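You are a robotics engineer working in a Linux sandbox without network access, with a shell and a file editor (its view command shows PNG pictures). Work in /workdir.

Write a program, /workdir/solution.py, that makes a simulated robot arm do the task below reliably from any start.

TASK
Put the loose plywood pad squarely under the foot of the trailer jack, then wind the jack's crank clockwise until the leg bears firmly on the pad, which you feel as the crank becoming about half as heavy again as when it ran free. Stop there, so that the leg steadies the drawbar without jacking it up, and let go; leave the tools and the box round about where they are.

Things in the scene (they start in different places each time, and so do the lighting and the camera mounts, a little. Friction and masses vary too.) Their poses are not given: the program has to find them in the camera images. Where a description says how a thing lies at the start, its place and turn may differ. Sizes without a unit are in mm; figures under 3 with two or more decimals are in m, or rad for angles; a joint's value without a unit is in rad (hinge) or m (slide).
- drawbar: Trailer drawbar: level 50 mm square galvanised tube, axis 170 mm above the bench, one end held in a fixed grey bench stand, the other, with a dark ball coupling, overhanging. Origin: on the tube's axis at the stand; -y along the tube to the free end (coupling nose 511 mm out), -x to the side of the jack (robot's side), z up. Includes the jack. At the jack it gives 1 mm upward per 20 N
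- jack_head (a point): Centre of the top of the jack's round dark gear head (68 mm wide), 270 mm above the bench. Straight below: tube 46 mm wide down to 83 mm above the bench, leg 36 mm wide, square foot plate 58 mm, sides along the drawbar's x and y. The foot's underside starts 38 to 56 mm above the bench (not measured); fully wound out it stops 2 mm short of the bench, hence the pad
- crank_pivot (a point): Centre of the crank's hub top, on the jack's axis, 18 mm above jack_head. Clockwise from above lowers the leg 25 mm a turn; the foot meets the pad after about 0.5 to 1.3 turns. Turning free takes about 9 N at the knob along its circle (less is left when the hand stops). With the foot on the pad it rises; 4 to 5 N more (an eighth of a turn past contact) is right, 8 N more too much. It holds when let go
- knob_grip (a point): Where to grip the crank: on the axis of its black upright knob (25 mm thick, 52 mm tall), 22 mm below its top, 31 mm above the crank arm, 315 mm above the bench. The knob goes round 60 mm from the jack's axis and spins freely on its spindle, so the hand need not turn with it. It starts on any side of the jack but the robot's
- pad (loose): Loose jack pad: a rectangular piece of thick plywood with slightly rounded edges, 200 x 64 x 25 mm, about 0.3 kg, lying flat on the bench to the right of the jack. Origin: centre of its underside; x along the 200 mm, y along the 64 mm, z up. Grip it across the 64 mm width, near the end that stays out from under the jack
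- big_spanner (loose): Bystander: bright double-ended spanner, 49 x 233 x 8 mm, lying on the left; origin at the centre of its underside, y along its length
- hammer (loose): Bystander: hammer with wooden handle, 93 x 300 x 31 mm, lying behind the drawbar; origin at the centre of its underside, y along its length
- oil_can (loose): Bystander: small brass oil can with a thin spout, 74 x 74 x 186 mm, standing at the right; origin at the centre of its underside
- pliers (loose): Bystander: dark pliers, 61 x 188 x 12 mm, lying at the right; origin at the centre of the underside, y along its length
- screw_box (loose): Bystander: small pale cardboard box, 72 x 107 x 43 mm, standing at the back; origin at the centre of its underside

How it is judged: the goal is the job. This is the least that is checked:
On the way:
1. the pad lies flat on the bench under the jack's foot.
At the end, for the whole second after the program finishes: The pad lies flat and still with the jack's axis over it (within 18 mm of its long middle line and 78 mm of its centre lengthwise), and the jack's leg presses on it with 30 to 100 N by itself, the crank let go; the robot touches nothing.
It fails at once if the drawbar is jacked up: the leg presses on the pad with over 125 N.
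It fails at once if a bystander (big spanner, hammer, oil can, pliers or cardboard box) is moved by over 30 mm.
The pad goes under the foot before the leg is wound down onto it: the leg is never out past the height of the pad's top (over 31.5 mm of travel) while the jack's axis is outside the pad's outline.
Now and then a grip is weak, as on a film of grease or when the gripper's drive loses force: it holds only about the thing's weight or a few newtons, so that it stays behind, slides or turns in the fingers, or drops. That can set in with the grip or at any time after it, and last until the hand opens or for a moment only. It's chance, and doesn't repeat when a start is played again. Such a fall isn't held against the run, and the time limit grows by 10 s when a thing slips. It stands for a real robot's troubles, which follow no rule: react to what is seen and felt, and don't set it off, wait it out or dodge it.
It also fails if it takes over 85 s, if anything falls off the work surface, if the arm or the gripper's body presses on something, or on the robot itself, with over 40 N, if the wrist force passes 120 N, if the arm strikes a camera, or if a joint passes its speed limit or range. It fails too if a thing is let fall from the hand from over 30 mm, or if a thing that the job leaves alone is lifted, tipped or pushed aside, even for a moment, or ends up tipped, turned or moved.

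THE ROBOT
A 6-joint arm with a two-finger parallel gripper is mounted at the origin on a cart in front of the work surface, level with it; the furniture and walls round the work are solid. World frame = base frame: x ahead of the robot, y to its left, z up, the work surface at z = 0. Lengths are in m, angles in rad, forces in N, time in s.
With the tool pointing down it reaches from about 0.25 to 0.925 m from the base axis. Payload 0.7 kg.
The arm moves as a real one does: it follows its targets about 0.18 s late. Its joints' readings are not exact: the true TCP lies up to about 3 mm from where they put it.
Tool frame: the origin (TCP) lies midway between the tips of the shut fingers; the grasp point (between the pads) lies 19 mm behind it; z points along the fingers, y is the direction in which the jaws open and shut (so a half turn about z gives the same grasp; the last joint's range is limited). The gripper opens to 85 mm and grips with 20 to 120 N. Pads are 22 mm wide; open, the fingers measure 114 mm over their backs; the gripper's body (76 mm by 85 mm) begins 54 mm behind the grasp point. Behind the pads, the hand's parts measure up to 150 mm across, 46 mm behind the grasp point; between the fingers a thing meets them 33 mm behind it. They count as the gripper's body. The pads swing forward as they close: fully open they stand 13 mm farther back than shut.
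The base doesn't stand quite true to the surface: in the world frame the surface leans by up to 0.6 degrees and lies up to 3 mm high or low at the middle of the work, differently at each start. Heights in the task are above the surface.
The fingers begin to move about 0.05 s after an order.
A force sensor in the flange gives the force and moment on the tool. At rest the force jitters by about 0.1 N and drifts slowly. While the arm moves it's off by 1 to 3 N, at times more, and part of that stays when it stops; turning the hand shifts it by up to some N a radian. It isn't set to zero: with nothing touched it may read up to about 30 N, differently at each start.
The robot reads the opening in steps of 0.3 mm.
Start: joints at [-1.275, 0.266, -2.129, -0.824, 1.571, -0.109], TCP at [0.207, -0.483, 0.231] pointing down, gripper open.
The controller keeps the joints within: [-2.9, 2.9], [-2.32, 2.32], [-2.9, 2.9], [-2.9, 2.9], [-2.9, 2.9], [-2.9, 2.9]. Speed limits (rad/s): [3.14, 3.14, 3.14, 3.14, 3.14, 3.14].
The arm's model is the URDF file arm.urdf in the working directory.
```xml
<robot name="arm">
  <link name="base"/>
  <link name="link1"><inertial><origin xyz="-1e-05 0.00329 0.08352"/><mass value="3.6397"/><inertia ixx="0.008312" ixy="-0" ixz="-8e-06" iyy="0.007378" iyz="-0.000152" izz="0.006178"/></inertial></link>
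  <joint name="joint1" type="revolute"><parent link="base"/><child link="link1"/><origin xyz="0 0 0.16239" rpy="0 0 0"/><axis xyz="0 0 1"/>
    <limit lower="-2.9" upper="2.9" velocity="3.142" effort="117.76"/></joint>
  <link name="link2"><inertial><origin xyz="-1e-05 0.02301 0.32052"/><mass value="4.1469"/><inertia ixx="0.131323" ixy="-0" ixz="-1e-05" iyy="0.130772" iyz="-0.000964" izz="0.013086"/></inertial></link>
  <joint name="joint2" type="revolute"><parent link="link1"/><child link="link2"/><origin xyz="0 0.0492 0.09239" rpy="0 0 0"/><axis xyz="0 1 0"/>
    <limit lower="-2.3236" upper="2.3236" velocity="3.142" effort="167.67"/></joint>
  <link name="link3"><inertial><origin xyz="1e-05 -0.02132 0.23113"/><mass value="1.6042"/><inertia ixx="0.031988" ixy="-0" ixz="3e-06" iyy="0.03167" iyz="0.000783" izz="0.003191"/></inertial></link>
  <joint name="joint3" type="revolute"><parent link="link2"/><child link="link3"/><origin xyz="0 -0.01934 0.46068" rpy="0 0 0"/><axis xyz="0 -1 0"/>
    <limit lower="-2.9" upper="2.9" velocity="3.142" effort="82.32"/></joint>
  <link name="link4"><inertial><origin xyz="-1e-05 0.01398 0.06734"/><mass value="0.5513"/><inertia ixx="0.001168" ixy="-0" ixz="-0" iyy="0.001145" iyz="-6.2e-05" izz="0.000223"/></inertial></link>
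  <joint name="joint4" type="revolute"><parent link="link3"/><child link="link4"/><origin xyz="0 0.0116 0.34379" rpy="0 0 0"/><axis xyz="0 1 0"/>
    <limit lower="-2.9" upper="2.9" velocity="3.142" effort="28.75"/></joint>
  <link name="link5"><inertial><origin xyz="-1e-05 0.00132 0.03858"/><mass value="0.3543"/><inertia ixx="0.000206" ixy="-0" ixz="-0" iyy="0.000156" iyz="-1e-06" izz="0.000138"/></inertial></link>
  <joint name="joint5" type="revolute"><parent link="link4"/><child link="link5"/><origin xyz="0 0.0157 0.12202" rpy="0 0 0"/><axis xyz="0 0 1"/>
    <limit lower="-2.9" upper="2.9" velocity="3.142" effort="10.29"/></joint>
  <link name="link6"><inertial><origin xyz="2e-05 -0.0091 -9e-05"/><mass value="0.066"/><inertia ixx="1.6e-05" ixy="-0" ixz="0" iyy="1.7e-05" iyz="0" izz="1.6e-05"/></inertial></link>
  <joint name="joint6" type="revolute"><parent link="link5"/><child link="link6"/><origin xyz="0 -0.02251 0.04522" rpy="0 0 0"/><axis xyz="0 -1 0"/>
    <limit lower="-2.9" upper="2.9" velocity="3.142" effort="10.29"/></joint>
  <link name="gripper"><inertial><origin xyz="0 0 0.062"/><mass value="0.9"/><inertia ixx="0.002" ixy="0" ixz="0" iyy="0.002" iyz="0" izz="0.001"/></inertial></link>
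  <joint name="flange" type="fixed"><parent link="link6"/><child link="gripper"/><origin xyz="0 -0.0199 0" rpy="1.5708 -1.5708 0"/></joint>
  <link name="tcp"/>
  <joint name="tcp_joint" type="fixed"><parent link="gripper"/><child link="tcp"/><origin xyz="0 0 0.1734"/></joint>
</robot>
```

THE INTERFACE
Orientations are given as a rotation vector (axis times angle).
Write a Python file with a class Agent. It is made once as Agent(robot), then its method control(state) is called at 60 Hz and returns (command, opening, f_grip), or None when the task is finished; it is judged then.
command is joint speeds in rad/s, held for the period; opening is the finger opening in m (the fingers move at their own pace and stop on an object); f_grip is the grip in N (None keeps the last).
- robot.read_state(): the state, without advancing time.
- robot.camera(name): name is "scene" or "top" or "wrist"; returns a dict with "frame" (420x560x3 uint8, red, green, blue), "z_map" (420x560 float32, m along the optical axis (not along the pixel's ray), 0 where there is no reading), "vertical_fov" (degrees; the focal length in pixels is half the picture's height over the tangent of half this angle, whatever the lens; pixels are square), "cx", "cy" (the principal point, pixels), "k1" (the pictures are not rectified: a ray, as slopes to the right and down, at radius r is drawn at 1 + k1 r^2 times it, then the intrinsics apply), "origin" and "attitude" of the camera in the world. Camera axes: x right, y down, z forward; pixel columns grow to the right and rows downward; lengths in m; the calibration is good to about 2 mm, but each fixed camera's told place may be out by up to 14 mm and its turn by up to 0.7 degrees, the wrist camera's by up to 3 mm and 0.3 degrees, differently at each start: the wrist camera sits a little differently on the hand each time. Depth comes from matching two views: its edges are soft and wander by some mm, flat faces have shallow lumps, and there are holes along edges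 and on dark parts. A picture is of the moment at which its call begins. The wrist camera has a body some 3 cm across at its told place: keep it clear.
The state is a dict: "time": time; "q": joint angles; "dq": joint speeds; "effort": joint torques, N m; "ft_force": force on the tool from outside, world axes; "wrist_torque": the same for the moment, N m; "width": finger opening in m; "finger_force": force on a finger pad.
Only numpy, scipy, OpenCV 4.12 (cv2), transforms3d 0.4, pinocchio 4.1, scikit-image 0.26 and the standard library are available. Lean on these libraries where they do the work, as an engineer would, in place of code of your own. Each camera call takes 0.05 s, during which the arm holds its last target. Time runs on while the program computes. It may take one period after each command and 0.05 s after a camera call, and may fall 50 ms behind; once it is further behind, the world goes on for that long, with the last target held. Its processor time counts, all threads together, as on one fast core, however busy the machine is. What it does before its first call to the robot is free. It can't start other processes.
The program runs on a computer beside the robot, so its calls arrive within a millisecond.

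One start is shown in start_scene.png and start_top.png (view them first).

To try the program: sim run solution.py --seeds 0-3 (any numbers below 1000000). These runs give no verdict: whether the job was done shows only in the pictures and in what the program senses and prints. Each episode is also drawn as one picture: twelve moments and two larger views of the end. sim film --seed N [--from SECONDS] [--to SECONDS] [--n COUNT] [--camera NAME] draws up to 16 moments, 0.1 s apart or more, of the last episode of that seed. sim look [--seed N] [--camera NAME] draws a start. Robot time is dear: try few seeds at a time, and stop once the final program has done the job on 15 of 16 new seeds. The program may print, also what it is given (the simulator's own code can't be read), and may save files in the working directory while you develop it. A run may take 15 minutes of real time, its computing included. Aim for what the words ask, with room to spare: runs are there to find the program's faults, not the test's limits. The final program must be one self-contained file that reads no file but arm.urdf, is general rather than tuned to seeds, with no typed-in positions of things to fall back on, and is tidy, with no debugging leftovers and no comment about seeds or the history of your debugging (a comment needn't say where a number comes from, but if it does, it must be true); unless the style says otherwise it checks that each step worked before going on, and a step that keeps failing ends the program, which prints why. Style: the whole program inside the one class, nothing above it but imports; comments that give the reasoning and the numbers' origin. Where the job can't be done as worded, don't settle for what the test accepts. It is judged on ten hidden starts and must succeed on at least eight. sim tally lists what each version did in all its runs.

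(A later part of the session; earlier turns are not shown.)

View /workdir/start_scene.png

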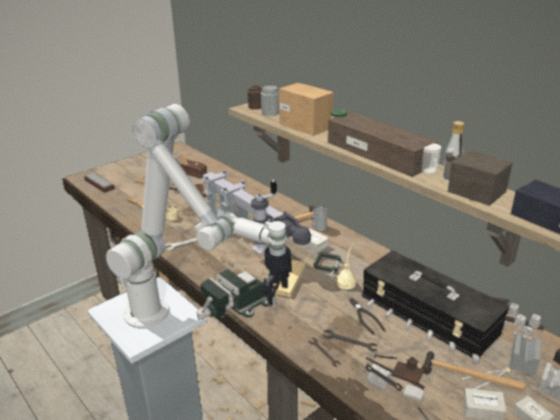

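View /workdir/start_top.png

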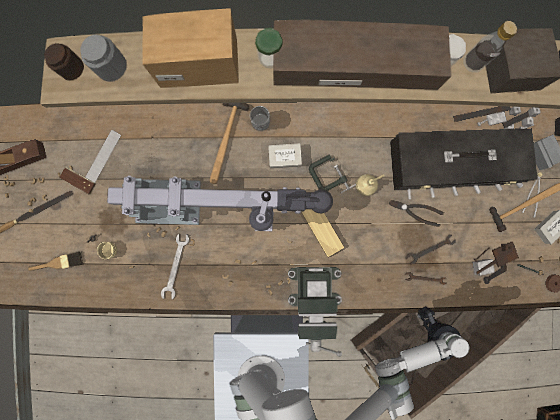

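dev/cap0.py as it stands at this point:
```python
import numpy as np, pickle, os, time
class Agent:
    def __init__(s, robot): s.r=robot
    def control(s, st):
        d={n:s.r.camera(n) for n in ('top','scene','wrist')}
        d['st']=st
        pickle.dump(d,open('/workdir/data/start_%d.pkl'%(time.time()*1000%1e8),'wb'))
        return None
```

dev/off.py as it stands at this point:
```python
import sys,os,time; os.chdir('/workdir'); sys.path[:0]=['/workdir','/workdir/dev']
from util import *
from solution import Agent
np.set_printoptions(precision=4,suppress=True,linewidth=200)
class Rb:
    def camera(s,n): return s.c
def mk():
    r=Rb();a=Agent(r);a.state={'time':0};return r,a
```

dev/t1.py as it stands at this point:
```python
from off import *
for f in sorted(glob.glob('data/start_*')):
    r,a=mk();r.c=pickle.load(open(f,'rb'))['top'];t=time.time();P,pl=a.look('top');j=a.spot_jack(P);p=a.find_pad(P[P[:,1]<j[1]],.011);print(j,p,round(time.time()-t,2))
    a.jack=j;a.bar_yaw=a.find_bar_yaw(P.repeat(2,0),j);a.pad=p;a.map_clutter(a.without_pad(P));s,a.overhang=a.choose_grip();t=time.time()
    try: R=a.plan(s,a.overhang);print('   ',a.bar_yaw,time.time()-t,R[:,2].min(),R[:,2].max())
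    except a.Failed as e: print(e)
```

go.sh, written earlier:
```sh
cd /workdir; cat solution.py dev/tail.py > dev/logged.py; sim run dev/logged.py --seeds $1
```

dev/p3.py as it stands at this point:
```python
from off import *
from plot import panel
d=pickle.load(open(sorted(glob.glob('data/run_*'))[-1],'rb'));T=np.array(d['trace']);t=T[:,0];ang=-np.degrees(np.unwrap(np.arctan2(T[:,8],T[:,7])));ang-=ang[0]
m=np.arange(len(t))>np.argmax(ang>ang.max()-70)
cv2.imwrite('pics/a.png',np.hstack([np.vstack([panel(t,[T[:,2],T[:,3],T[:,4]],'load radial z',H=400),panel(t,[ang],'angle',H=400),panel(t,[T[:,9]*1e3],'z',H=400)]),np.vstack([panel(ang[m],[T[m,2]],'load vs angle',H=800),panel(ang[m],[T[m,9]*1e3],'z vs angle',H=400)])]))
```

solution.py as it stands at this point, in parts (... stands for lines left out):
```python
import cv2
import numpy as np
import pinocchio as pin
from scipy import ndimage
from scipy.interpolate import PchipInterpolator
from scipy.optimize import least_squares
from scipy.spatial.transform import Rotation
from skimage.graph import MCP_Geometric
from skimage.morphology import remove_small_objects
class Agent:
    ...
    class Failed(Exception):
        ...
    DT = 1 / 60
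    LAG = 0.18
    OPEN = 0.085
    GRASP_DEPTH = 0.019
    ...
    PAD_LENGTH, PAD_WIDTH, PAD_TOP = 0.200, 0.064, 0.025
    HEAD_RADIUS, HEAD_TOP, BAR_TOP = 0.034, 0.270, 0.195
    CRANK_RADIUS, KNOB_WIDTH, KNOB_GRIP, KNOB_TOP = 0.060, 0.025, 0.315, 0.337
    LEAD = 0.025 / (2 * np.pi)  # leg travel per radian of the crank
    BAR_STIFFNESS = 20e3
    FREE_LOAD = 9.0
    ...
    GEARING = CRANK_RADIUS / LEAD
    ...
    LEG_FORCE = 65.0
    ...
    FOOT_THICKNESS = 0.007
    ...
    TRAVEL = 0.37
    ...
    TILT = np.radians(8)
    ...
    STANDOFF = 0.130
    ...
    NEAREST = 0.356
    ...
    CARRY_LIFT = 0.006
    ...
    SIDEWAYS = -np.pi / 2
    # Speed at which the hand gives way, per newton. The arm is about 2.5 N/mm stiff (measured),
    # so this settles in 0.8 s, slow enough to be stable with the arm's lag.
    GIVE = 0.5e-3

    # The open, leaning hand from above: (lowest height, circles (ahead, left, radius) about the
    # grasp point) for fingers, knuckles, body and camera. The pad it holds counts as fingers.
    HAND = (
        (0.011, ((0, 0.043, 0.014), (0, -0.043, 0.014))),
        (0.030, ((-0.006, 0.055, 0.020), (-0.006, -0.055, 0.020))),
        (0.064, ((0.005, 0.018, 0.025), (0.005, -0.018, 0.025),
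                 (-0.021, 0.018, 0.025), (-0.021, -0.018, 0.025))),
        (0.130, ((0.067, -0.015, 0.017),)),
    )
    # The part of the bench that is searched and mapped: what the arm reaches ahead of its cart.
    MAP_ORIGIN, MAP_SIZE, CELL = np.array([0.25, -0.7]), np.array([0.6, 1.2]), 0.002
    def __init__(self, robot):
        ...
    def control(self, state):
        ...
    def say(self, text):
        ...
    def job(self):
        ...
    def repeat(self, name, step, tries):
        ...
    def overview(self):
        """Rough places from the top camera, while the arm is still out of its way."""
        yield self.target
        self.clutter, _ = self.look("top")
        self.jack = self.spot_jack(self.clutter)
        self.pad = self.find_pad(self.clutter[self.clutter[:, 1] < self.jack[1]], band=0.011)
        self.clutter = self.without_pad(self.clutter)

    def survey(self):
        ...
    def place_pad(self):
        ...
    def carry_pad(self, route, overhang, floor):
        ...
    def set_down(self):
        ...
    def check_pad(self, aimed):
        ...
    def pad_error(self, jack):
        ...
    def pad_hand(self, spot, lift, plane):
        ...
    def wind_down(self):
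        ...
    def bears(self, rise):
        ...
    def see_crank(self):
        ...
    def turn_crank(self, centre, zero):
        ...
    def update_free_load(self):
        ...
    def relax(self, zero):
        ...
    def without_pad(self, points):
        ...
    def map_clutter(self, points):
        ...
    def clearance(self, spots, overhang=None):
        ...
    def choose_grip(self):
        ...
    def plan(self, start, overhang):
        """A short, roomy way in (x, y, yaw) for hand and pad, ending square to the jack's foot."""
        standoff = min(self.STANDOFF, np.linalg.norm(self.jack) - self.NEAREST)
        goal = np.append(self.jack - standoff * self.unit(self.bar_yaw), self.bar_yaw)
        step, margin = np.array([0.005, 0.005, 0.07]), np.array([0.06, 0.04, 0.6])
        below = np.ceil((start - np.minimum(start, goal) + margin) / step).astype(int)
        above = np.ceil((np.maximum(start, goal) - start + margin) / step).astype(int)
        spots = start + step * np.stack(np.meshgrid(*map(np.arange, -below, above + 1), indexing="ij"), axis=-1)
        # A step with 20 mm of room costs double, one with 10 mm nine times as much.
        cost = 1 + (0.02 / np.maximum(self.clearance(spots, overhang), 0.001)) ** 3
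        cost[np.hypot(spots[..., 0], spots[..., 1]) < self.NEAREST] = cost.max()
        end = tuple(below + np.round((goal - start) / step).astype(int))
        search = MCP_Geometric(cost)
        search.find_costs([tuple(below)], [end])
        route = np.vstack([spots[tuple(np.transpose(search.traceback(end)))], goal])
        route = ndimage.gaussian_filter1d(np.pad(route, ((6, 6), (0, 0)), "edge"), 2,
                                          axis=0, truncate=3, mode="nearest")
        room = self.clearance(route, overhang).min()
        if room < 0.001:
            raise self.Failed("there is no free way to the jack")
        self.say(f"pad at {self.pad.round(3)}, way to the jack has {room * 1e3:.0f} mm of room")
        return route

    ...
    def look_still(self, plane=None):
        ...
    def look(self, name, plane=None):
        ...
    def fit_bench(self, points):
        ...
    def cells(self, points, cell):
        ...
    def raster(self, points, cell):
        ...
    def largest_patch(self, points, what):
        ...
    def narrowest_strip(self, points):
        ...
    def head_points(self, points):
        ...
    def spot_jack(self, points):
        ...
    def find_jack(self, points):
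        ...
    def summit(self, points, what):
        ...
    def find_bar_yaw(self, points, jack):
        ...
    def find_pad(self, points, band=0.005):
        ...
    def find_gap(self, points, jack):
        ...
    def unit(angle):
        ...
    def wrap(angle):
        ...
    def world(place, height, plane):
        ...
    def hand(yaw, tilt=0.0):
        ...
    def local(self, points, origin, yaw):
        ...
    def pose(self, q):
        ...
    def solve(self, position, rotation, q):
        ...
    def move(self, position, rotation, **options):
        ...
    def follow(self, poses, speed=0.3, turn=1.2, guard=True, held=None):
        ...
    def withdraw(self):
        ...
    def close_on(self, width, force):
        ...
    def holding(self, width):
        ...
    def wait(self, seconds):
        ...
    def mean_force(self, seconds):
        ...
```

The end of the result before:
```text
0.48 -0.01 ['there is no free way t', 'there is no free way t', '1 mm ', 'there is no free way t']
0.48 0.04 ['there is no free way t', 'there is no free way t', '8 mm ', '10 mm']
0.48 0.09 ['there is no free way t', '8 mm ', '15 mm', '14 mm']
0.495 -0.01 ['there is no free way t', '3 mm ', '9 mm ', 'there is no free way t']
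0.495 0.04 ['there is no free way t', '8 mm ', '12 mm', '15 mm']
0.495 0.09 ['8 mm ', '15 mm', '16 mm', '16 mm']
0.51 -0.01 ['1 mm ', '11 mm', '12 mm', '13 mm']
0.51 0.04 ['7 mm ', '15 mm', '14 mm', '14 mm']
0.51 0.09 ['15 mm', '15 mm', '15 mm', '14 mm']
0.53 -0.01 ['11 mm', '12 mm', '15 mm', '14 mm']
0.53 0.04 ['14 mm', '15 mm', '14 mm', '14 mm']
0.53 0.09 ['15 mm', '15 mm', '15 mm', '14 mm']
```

```bash
cd /workdir; mkdir -p looks; time (for s in $(seq 200 319); do f=$(sim look --seed $s --camera top | sed 's/picture: //'); mv $f looks/$s.png; done); cat > dev/t3.py <<'E'
import cv2,numpy as np,glob
from scipy import ndimage as ndi
rs=[]
for f in sorted(glob.glob('/workdir/looks/*.png')):
    im=cv2.imread(f);b=cv2.GaussianBlur(im,(3,3),0).astype(int)
    m=(b[...,0]>b[...,2]-3)&(b[...,0]>=b[...,1]-2);m[:140]=0;m[250:]=0;m[:,:200]=0;m[:,350:]=0
    m=cv2.morphologyEx(m.astype('u1'),cv2.MORPH_OPEN,np.ones((9,9)));l,n=ndi.label(m)
    if n==0: print('?',f);continue
    m=l==1+np.argmax(np.bincount(l.ravel())[1:]);v,u=np.nonzero(m);e=u>u.max()-22;ball=np.array([u[e].mean(),v[e].mean()])
    g=(b[...,1]>b[...,2]+2)&(b.sum(-1)<260);g[:252]=0;g[310:]=0;g[:,:280]=0;g[:,360:]=0;gv,gu=np.nonzero(g);vice=np.array([np.percentile(gu,5)+8,np.percentile(gv,2)])
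    rs.append((np.hypot(vice[1]-ball[1],max(0,vice[0]-ball[0])),f,im))
rs.sort(key=lambda r:r[0]);print([(r[1][-7:-4],int(r[0])) for r in rs[:20]],len(rs))
ims=[]
for g,f,im in rs[:12]:
    c=cv2.resize(im[130:320,170:400],None,fx=2,fy=2);cv2.putText(c,f[-7:-4]+' %d'%g,(5,20),0,.7,(0,255,255),2);ims.append(c)
cv2.imwrite('/workdir/pics/a.png',np.vstack([np.hstack(ims[i:i+4]) for i in(0,4,8)]))
E
python3 dev/t3.py
```

View /workdir/pics/a.png

```text
? /workdir/looks/219.png
? /workdir/looks/224.png
? /workdir/looks/226.png
? /workdir/looks/235.png
? /workdir/looks/298.png
? /workdir/looks/317.png
[('291', 32), ('260', 45), ('242', 46), ('312', 47), ('275', 48), ('279', 49), ('278', 50), ('290', 51), ('270', 52), ('217', 52), ('266', 53), ('289', 54), ('267', 55), ('283', 55), ('205', 55), ('296', 57), ('234', 60), ('239', 60), ('216', 60), ('264', 61)] 114

real	7m17.763s
user	0m4.223s
sys	0m1.157s
```

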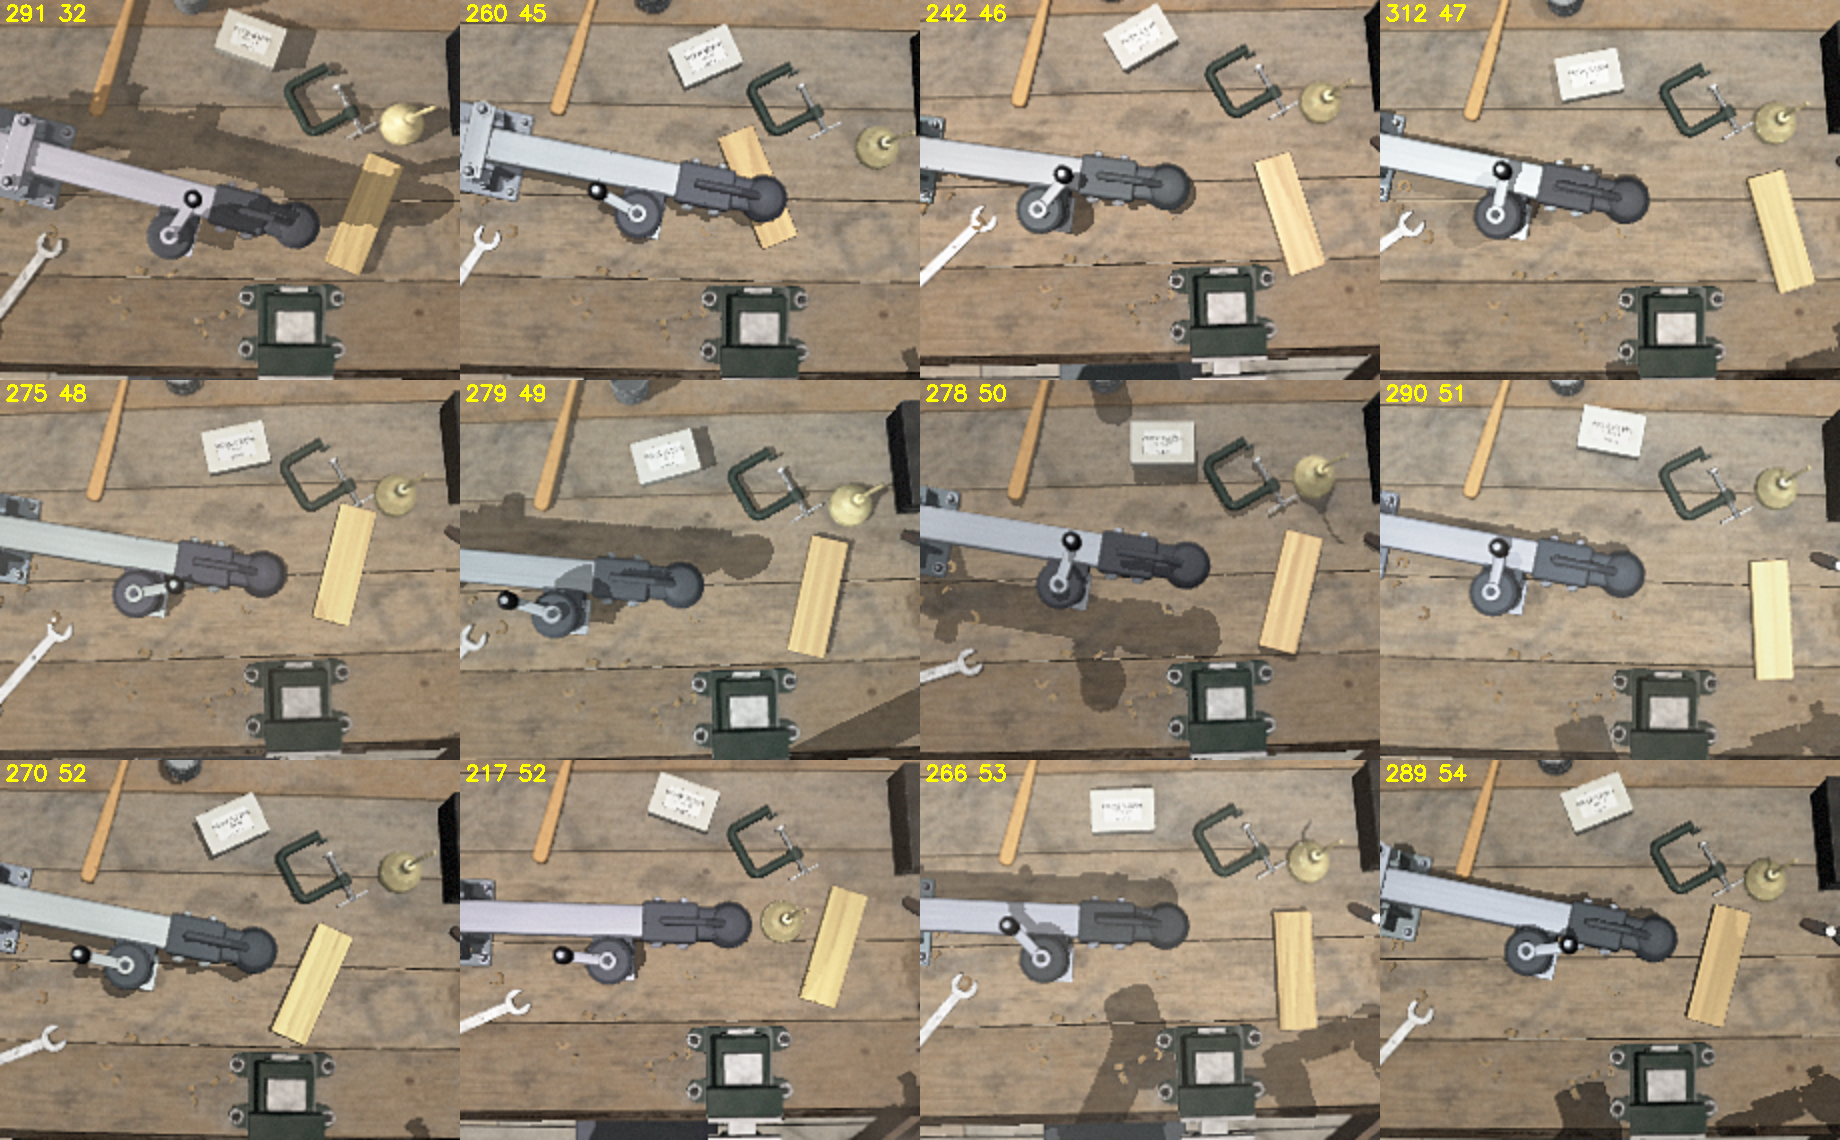

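```bash
cd /workdir; python3 - <<'E'
import cv2,numpy as np,glob
ims=[]
for f in sorted(glob.glob('looks/*.png')):
    c=cv2.imread(f)[140:295,235:400].copy();cv2.putText(c,f[-7:-4],(2,150),0,.5,(0,255,255),1);ims.append(c)
cv2.imwrite('pics/a.png',np.vstack([np.hstack(ims[i:i+12]) for i in range(0,120,12)]))
E
```

View /workdir/pics/a.png

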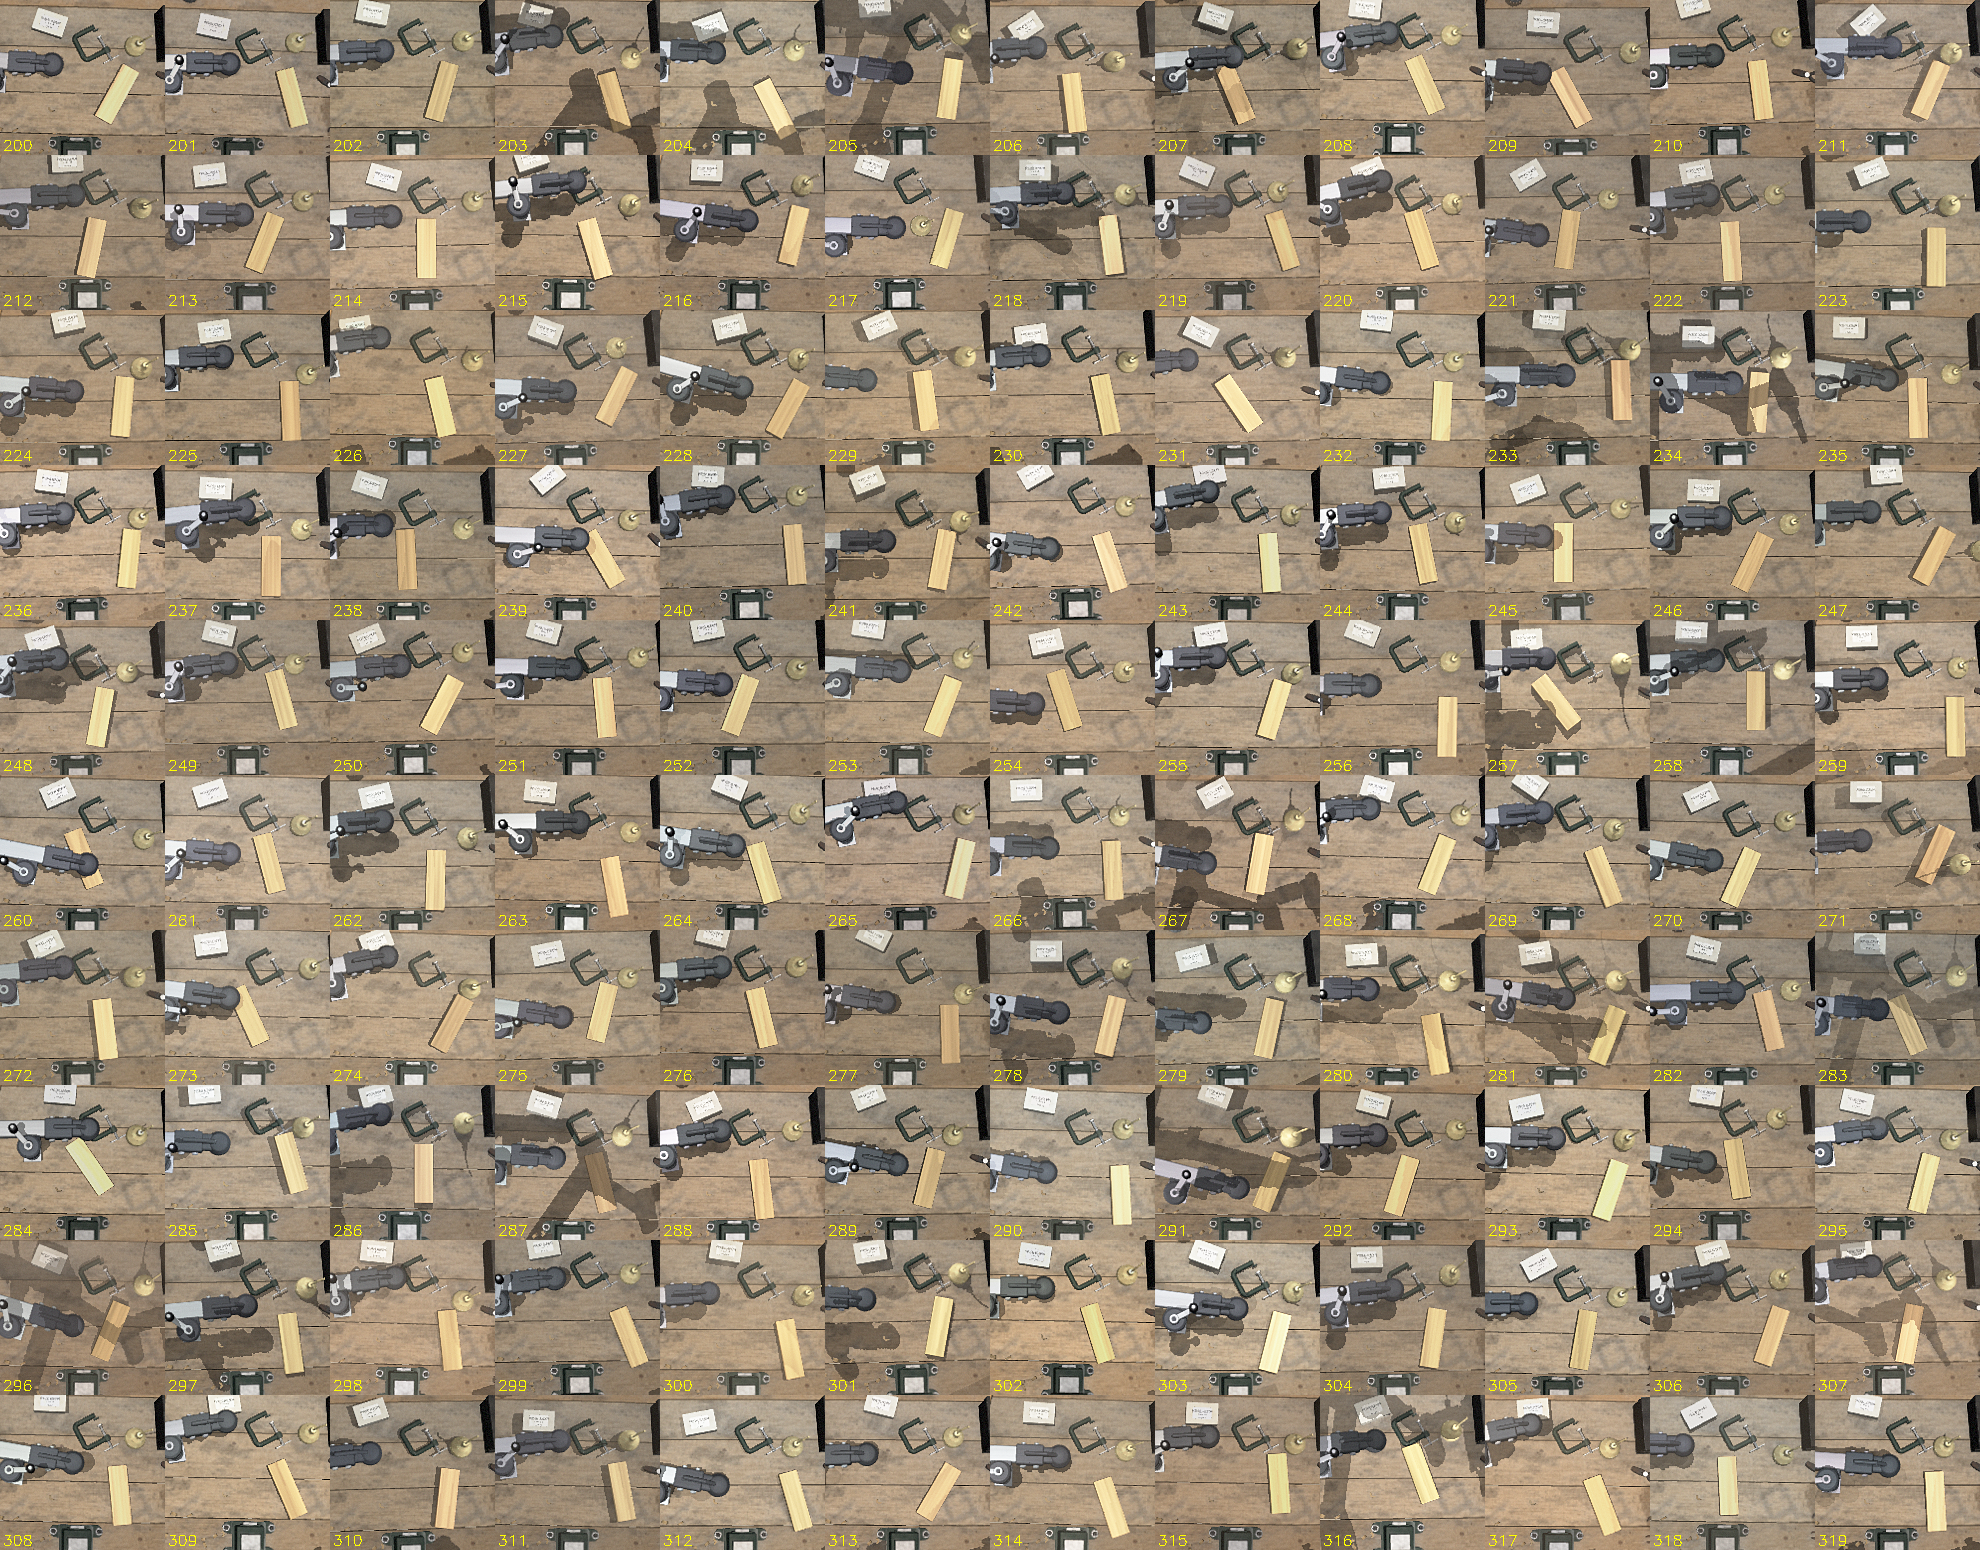

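```bash
cd /workdir; mkdir -p hard; for s in 291 260 242 312 275 279 217 274; do sim run dev/cap0.py --seeds $s >/dev/null; mv $(ls -t data/start_* | head -1) hard/$s.pkl; done; cat > dev/t4.py <<'E'
from off import *
for f in sorted(glob.glob('hard/*')):
    r,a=mk();r.c=pickle.load(open(f,'rb'))['top'];P,pl=a.look('top');print(f)
    try:
        a.jack=j=a.spot_jack(P);a.bar_yaw=a.find_bar_yaw(P.repeat(2,0),j);print('  ',j,np.degrees(a.bar_yaw));a.pad=a.find_pad(P[P[:,1]<j[1]],.011)
        a.map_clutter(a.without_pad(P));s,o=a.choose_grip();t=time.time();R=a.plan(s,o);print('   ',o,time.time()-t,R.min(0),R.max(0))
    except a.Failed as e: print('   FAIL',e)
E
python3 dev/t4.py
```

```text
hard/217.pkl
   [0.4921 0.0431] -0.06875493541569122
   FAIL there is no free way to the jack
hard/242.pkl
   [0.4726 0.0956] -8.74216899219112
  0.0 s  pad at [ 0.468 -0.291  0.286], way to the jack has 8 mm of room
    0.075 0.0746927261352539 [ 0.3463 -0.3125 -0.7631] [0.4359 0.1148 0.286 ]
hard/260.pkl
   [0.4809 0.0137] -11.389234005695537
   FAIL what should be the pad measures 74 by 61 mm
hard/274.pkl
   [0.6103 0.073 ] 12.588997105742003
  0.0 s  pad at [ 0.512 -0.312 -0.46 ], way to the jack has 13 mm of room
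    0.085 0.09566259384155273 [ 0.4314 -0.2745 -1.0204] [0.4835 0.0447 0.2198]
hard/275.pkl
   [0.4918 0.0421] -10.512608579145372
  0.0 s  pad at [ 0.539 -0.281 -0.284], way to the jack has 7 mm of room
    0.085 0.06823301315307617 [ 0.3625 -0.2571 -0.9138] [ 0.4575  0.0659 -0.1835]
hard/279.pkl
   [0.4745 0.113 ] -6.679520929720167
  0.0 s  pad at [ 0.496 -0.3   -0.234], way to the jack has 13 mm of room
    0.085 0.09042072296142578 [ 0.3434 -0.2804 -0.7901] [0.4583 0.1282 0.4626]
hard/291.pkl
   [0.4554 0.0024] -13.706264806247086
   FAIL there is no free way to the jack
hard/312.pkl
   [0.4709 0.0762] -13.585943669269627
  0.0 s  pad at [ 0.452 -0.372  0.269], way to the jack has 6 mm of room
    0.085 0.09058403968811035 [ 0.348  -0.3941 -0.8497] [0.4304 0.1047 0.6885]
```

```bash
cd /workdir; sed -i 's/np.array(\[0.06, 0.04, 0.6\])/np.array([0.08, 0.06, 1.3])/' solution.py; python3 dev/t4.py; python3 dev/t1.py | grep -v '^\[' | paste - - | cut -c1-200
```

```text
hard/217.pkl
   [0.4921 0.0431] -0.06875493541569122
  0.0 s  pad at [ 0.516 -0.322 -0.304], way to the jack has 9 mm of room
    0.085 0.184281587600708 [ 0.3454 -0.3562 -0.3037] [0.4582 0.0433 1.2362]
hard/242.pkl
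   [0.4726 0.0956] -8.74216899219112
  0.0 s  pad at [ 0.468 -0.291  0.286], way to the jack has 8 mm of room
    0.075 0.19772076606750488 [ 0.3463 -0.3125 -0.8923] [0.4359 0.1148 0.286 ]
hard/260.pkl
   [0.4809 0.0137] -11.389234005695537
   FAIL what should be the pad measures 74 by 61 mm
hard/274.pkl
   [0.6103 0.073 ] 12.588997105742003
  0.0 s  pad at [ 0.512 -0.312 -0.46 ], way to the jack has 13 mm of room
    0.085 0.20544052124023438 [ 0.4314 -0.2745 -1.0204] [0.4835 0.0447 0.2198]
hard/275.pkl
   [0.4918 0.0421] -10.512608579145372
  0.0 s  pad at [ 0.539 -0.281 -0.284], way to the jack has 7 mm of room
    0.085 0.15336942672729492 [ 0.3625 -0.2571 -0.9832] [ 0.4575  0.0659 -0.1835]
hard/279.pkl
   [0.4745 0.113 ] -6.679520929720167
  0.0 s  pad at [ 0.496 -0.3   -0.234], way to the jack has 13 mm of room
    0.085 0.17933893203735352 [ 0.3434 -0.2804 -0.7901] [0.4583 0.1282 0.4626]
hard/291.pkl
   [0.4554 0.0024] -13.706264806247086
   FAIL there is no free way to the jack
hard/312.pkl
   [0.4709 0.0762] -13.585943669269627
  0.0 s  pad at [ 0.452 -0.372  0.269], way to the jack has 6 mm of room
    0.085 0.20485901832580566 [ 0.348  -0.3941 -0.9842] [0.4504 0.1047 0.8286]
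  0.0 s  pad at [ 0.496 -0.17  -0.031], way to the jack has 11 mm of room	    0.18407963267948957 0.1346585750579834 -0.03083981633974483 0.1840796326794896
  0.0 s  pad at [ 0.508 -0.319  0.335], way to the jack has 16 mm of room	    0.08423981633974487 0.16365790367126465 0.054559265358979314 0.7545592653589795
  0.0 s  pad at [ 0.494 -0.334  0.105], way to the jack has 21 mm of room	    0.07853981633974483 0.15151667594909668 0.07853981633974484 0.7310541353072455
  0.0 s  pad at [ 0.515 -0.227  0.115], way to the jack has 14 mm of room	    0.0908398163397448 0.09944915771484375 0.09083981633974482 0.32513981633974487
  0.0 s  pad at [ 0.498 -0.303 -0.589], way to the jack has 21 mm of room	    -0.10097963267948962 0.1473979949951172 -0.9393185307179586 -0.1009759480300044
  0.0 s  pad at [ 0.489 -0.163  0.279], way to the jack has 11 mm of room	    -0.07943981633974473 0.14391708374023438 -0.07943981633974473 0.2790592653589794
  0.0 s  pad at [ 0.515 -0.241  0.331], way to the jack has 14 mm of room	    0.055739816339744896 0.16214799880981445 0.05065926535897931 0.4706592653589794
  0.0 s  pad at [ 0.529 -0.302 -0.214], way to the jack has 14 mm of room	    -0.011700000000000044 0.16762638092041016 -0.9140194490192346 -0.011682963033653114
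  0.0 s  pad at [ 0.531 -0.328 -0.585], way to the jack has 20 mm of room	    0.09683981633974481 0.20920133590698242 -1.0045787143782139 0.09688877770269139
  0.0 s  pad at [ 0.537 -0.214  0.008], way to the jack has 12 mm of room	    0.1585796326794897 0.09476995468139648 0.007500000000000009 0.2875000000000001
  0.0 s  pad at [ 0.493 -0.245 -0.027], way to the jack has 12 mm of room	    -0.12377963267948977 0.11393213272094727 -0.7813777788706687 -0.026699999999999995
  0.0 s  pad at [ 0.477 -0.272  0.288], way to the jack has 18 mm of room	    -0.059039816339744755 0.1842970848083496 -0.1316407346410208 0.627574807189345
```

```bash
cd /workdir; python3 - <<'E'
s=open('solution.py').read()
def rep(a,b):
    global s
    assert s.count(a)==1,a
    s=s.replace(a,b)
rep("(0.011, ((0, 0.043","(0.004, ((0, 0.043")
rep('''        self.clutter, _ = self.look("top")
        self.jack = self.spot_jack(self.clutter)
        self.pad = self.find_pad(self.clutter[self.clutter[:, 1] < self.jack[1]], band=0.011)
        self.clutter = self.without_pad(self.clutter)
''','''        points, _ = self.look("top")
        noise = 0.011  # from so far off, the bare bench has lumps nearly this high
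        self.jack = self.spot_jack(points)
        self.pad = self.find_pad(points[points[:, 1] < self.jack[1]], band=noise)
        self.clutter = self.without_pad(points[points[:, 2] > noise])
''')
open('solution.py','w').write(s)
E
cat > dev/t5.py <<'E'
from off import *
ims=[]
for f in sorted(glob.glob('data/run_*'))[-int(sys.argv[1]):]:
    d=pickle.load(open(f,'rb'));r,a=mk();S=d['shots'];a.wait=lambda t:iter(());a.follow=lambda *x,**k:iter(());a.target=S[0][3]
    r.c=S[0][2];list(a.overview());r.c=S[1][2];list(a.survey());r.c=S[2][2];P,_=a.look('wrist');a.pad=a.find_pad(P);a.map_clutter(np.vstack([a.clutter,a.without_pad(P)]));F=a.fields
    im=np.full(F[0].shape+(3,),255,np.uint8)
    for k,c in zip((0,1,2,3),((0,0,255),(200,200,200),(140,140,140),(60,60,60))): im[F[k]==0]=c
    px=lambda p:(int((p[1]-a.MAP_ORIGIN[1])*500),int((p[0]-a.MAP_ORIGIN[0])*500))
    try:
        s,o=a.choose_grip();R=a.plan(s,o);print(o)
        for s in list(R[::10])+[R[-1]]:
            u=a.unit(s[2]);v=a.unit(s[2]+np.pi/2);cv2.polylines(im,[np.array([px(s[:2]+x*u+y*v) for x,y in((-.015,.032),(.185,.032),(.185,-.032),(-.015,-.032))])],True,(0,150,0))
    except a.Failed as e: print('FAIL',e)
    ims.append(im[::-1,::-1])
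ims+=[ims[0]*0]*(-len(ims)%3)
cv2.imwrite('pics/a.png',np.vstack([np.hstack(ims[i:i+3]) for i in range(0,len(ims),3)]))
E
python3 dev/t5.py 11 | grep -v 'jack at' | paste - -
```

View /workdir/pics/a.png

```text
  0.0 s  pad at [ 0.505 -0.32   0.356], way to the jack has 16 mm of room	0.085
  0.0 s  pad at [ 0.507 -0.307 -0.612], way to the jack has 15 mm of room	0.085
  0.0 s  pad at [ 0.503 -0.233  0.091], way to the jack has 12 mm of room	0.081
  0.0 s  pad at [ 0.509 -0.188 -0.047], way to the jack has 11 mm of room	0.083
  0.0 s  pad at [ 0.495 -0.319  0.088], way to the jack has 15 mm of room	0.085
  0.0 s  pad at [ 0.504 -0.167  0.346], way to the jack has 11 mm of room	0.077
  0.0 s  pad at [ 0.518 -0.234  0.328], way to the jack has 10 mm of room	0.085
  0.0 s  pad at [ 0.469 -0.328 -0.077], way to the jack has 12 mm of room	0.083
  0.0 s  pad at [ 0.511 -0.24  -0.027], way to the jack has 12 mm of room	0.085
  0.0 s  pad at [ 0.526 -0.265  0.409], way to the jack has 11 mm of room	0.085
  0.0 s  pad at [ 0.512 -0.368 -0.472], way to the jack has 17 mm of room	0.085
```

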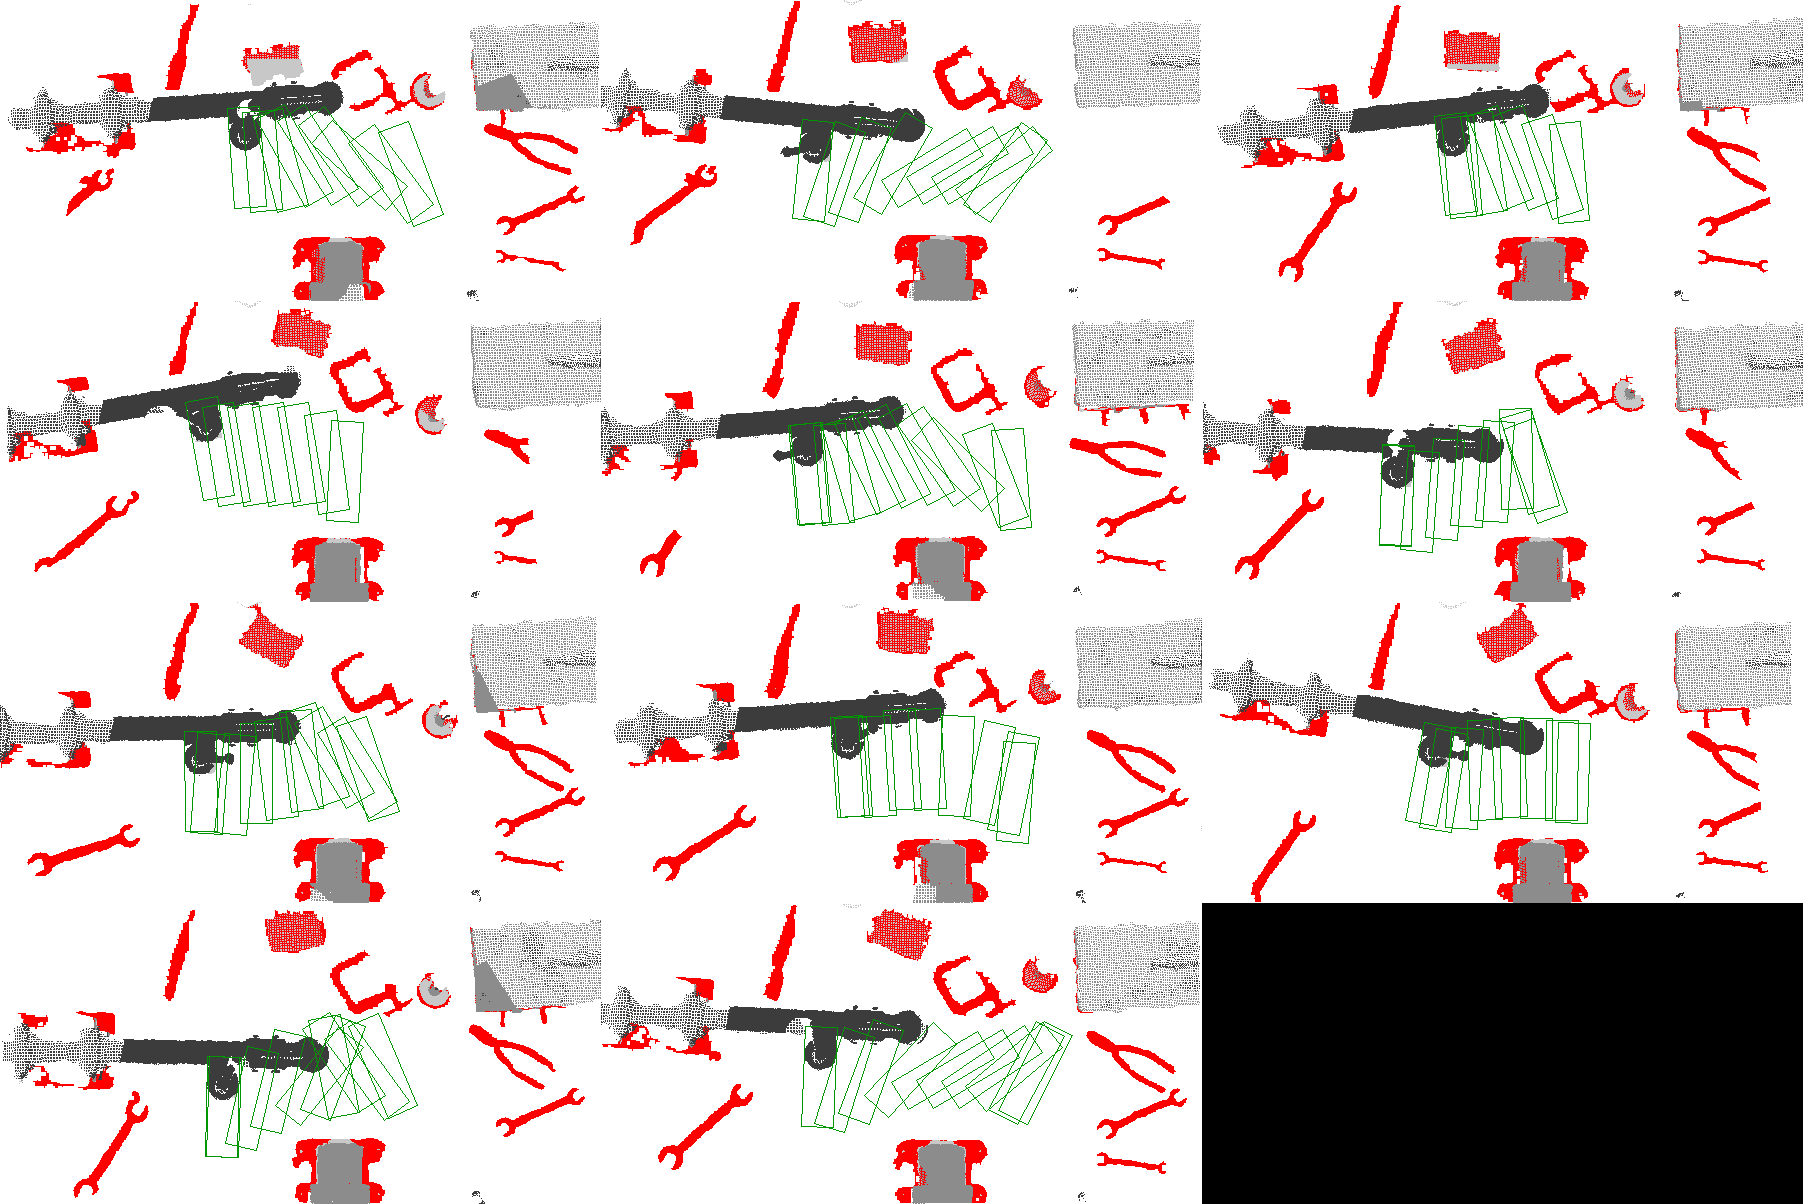

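```bash
cd /workdir; for s in 101 217 312 275; do bash dev/go.sh $s | grep -v '^1 run'; done
```

```text
seed 101: ran (44.58 s, 0.33 s of it while the program computed)
  peaks (forces smoothed over 0.04 s; joint_speed as a share of its limit): {'wrist_N': 26.35, 'joint_speed': 0.49}
  printed:
      3.3 s  jack at [0.549 0.063], drawbar turned -2.4 deg
      7.1 s  pad at [ 0.513 -0.368 -0.458], way to the jack has 17 mm of room
     22.0 s  pad in place: the jack's axis is 51 mm along and -0.9 mm across the pad, which is turned -0.9 deg; the foot is 22.1 mm above it
     43.2 s  done: 0.97 turns, 65 N felt on the leg, drawbar 2.0 mm up
    /workdir/data/run_1799226019_474.pkl
seed 101 drawn, picture: /workdir/pics/film_33_101.png
seed 217: ran (59.37 s, 0.32 s of it while the program computed)
  peaks (forces smoothed over 0.04 s; joint_speed as a share of its limit): {'wrist_N': 20.88, 'joint_speed': 0.51}
  printed:
      3.1 s  jack at [0.484 0.023], drawbar turned -2.4 deg
      6.7 s  pad at [ 0.513 -0.345 -0.302], way to the jack has 3 mm of room
     14.5 s  placing the pad: the grip gave way
     19.2 s  pad at [ 0.466 -0.228  1.233], way to the jack has 3 mm of room
     35.3 s  pad in place: the jack's axis is 45 mm along and -2.8 mm across the pad, which is turned 0.1 deg; the foot is 27.2 mm above it
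     58.0 s  done: 1.17 turns, 65 N felt on the leg, drawbar 1.8 mm up
    /workdir/data/run_1799226125_522.pkl
seed 217 drawn, picture: /workdir/pics/film_34_217.png
seed 312: ran (46.25 s, 0.25 s of it while the program computed)
  peaks (forces smoothed over 0.04 s; joint_speed as a share of its limit): {'wrist_N': 22.76, 'joint_speed': 0.51}
  printed:
      3.2 s  jack at [0.489 0.082], drawbar turned -8.1 deg
      7.1 s  pad at [ 0.472 -0.367  0.262], way to the jack has 6 mm of room
     24.3 s  pad in place: the jack's axis is 43 mm along and -1.2 mm across the pad, which is turned 1.0 deg; the foot is 21.5 mm above it
     44.9 s  done: 0.94 turns, 66 N felt on the leg, drawbar 2.1 mm up
    /workdir/data/run_1799226196_775.pkl
seed 312 drawn, picture: /workdir/pics/film_35_312.png
seed 275: ran (41.41 s, 0.17 s of it while the program computed)
  peaks (forces smoothed over 0.04 s; joint_speed as a share of its limit): {'wrist_N': 24.24, 'joint_speed': 0.5}
  printed:
      3.1 s  jack at [0.489 0.064], drawbar turned -11.2 deg
      6.5 s  pad at [ 0.54  -0.266 -0.286], way to the jack has 2 mm of room
     20.9 s  pad in place: the jack's axis is 45 mm along and -3.1 mm across the pad, which is turned -0.7 deg; the foot is 16.2 mm above it
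     40.1 s  done: 0.74 turns, 66 N felt on the leg, drawbar 2.0 mm up
    /workdir/data/run_1799226269_636.pkl
seed 275 drawn, picture: /workdir/pics/film_36_275.png
```

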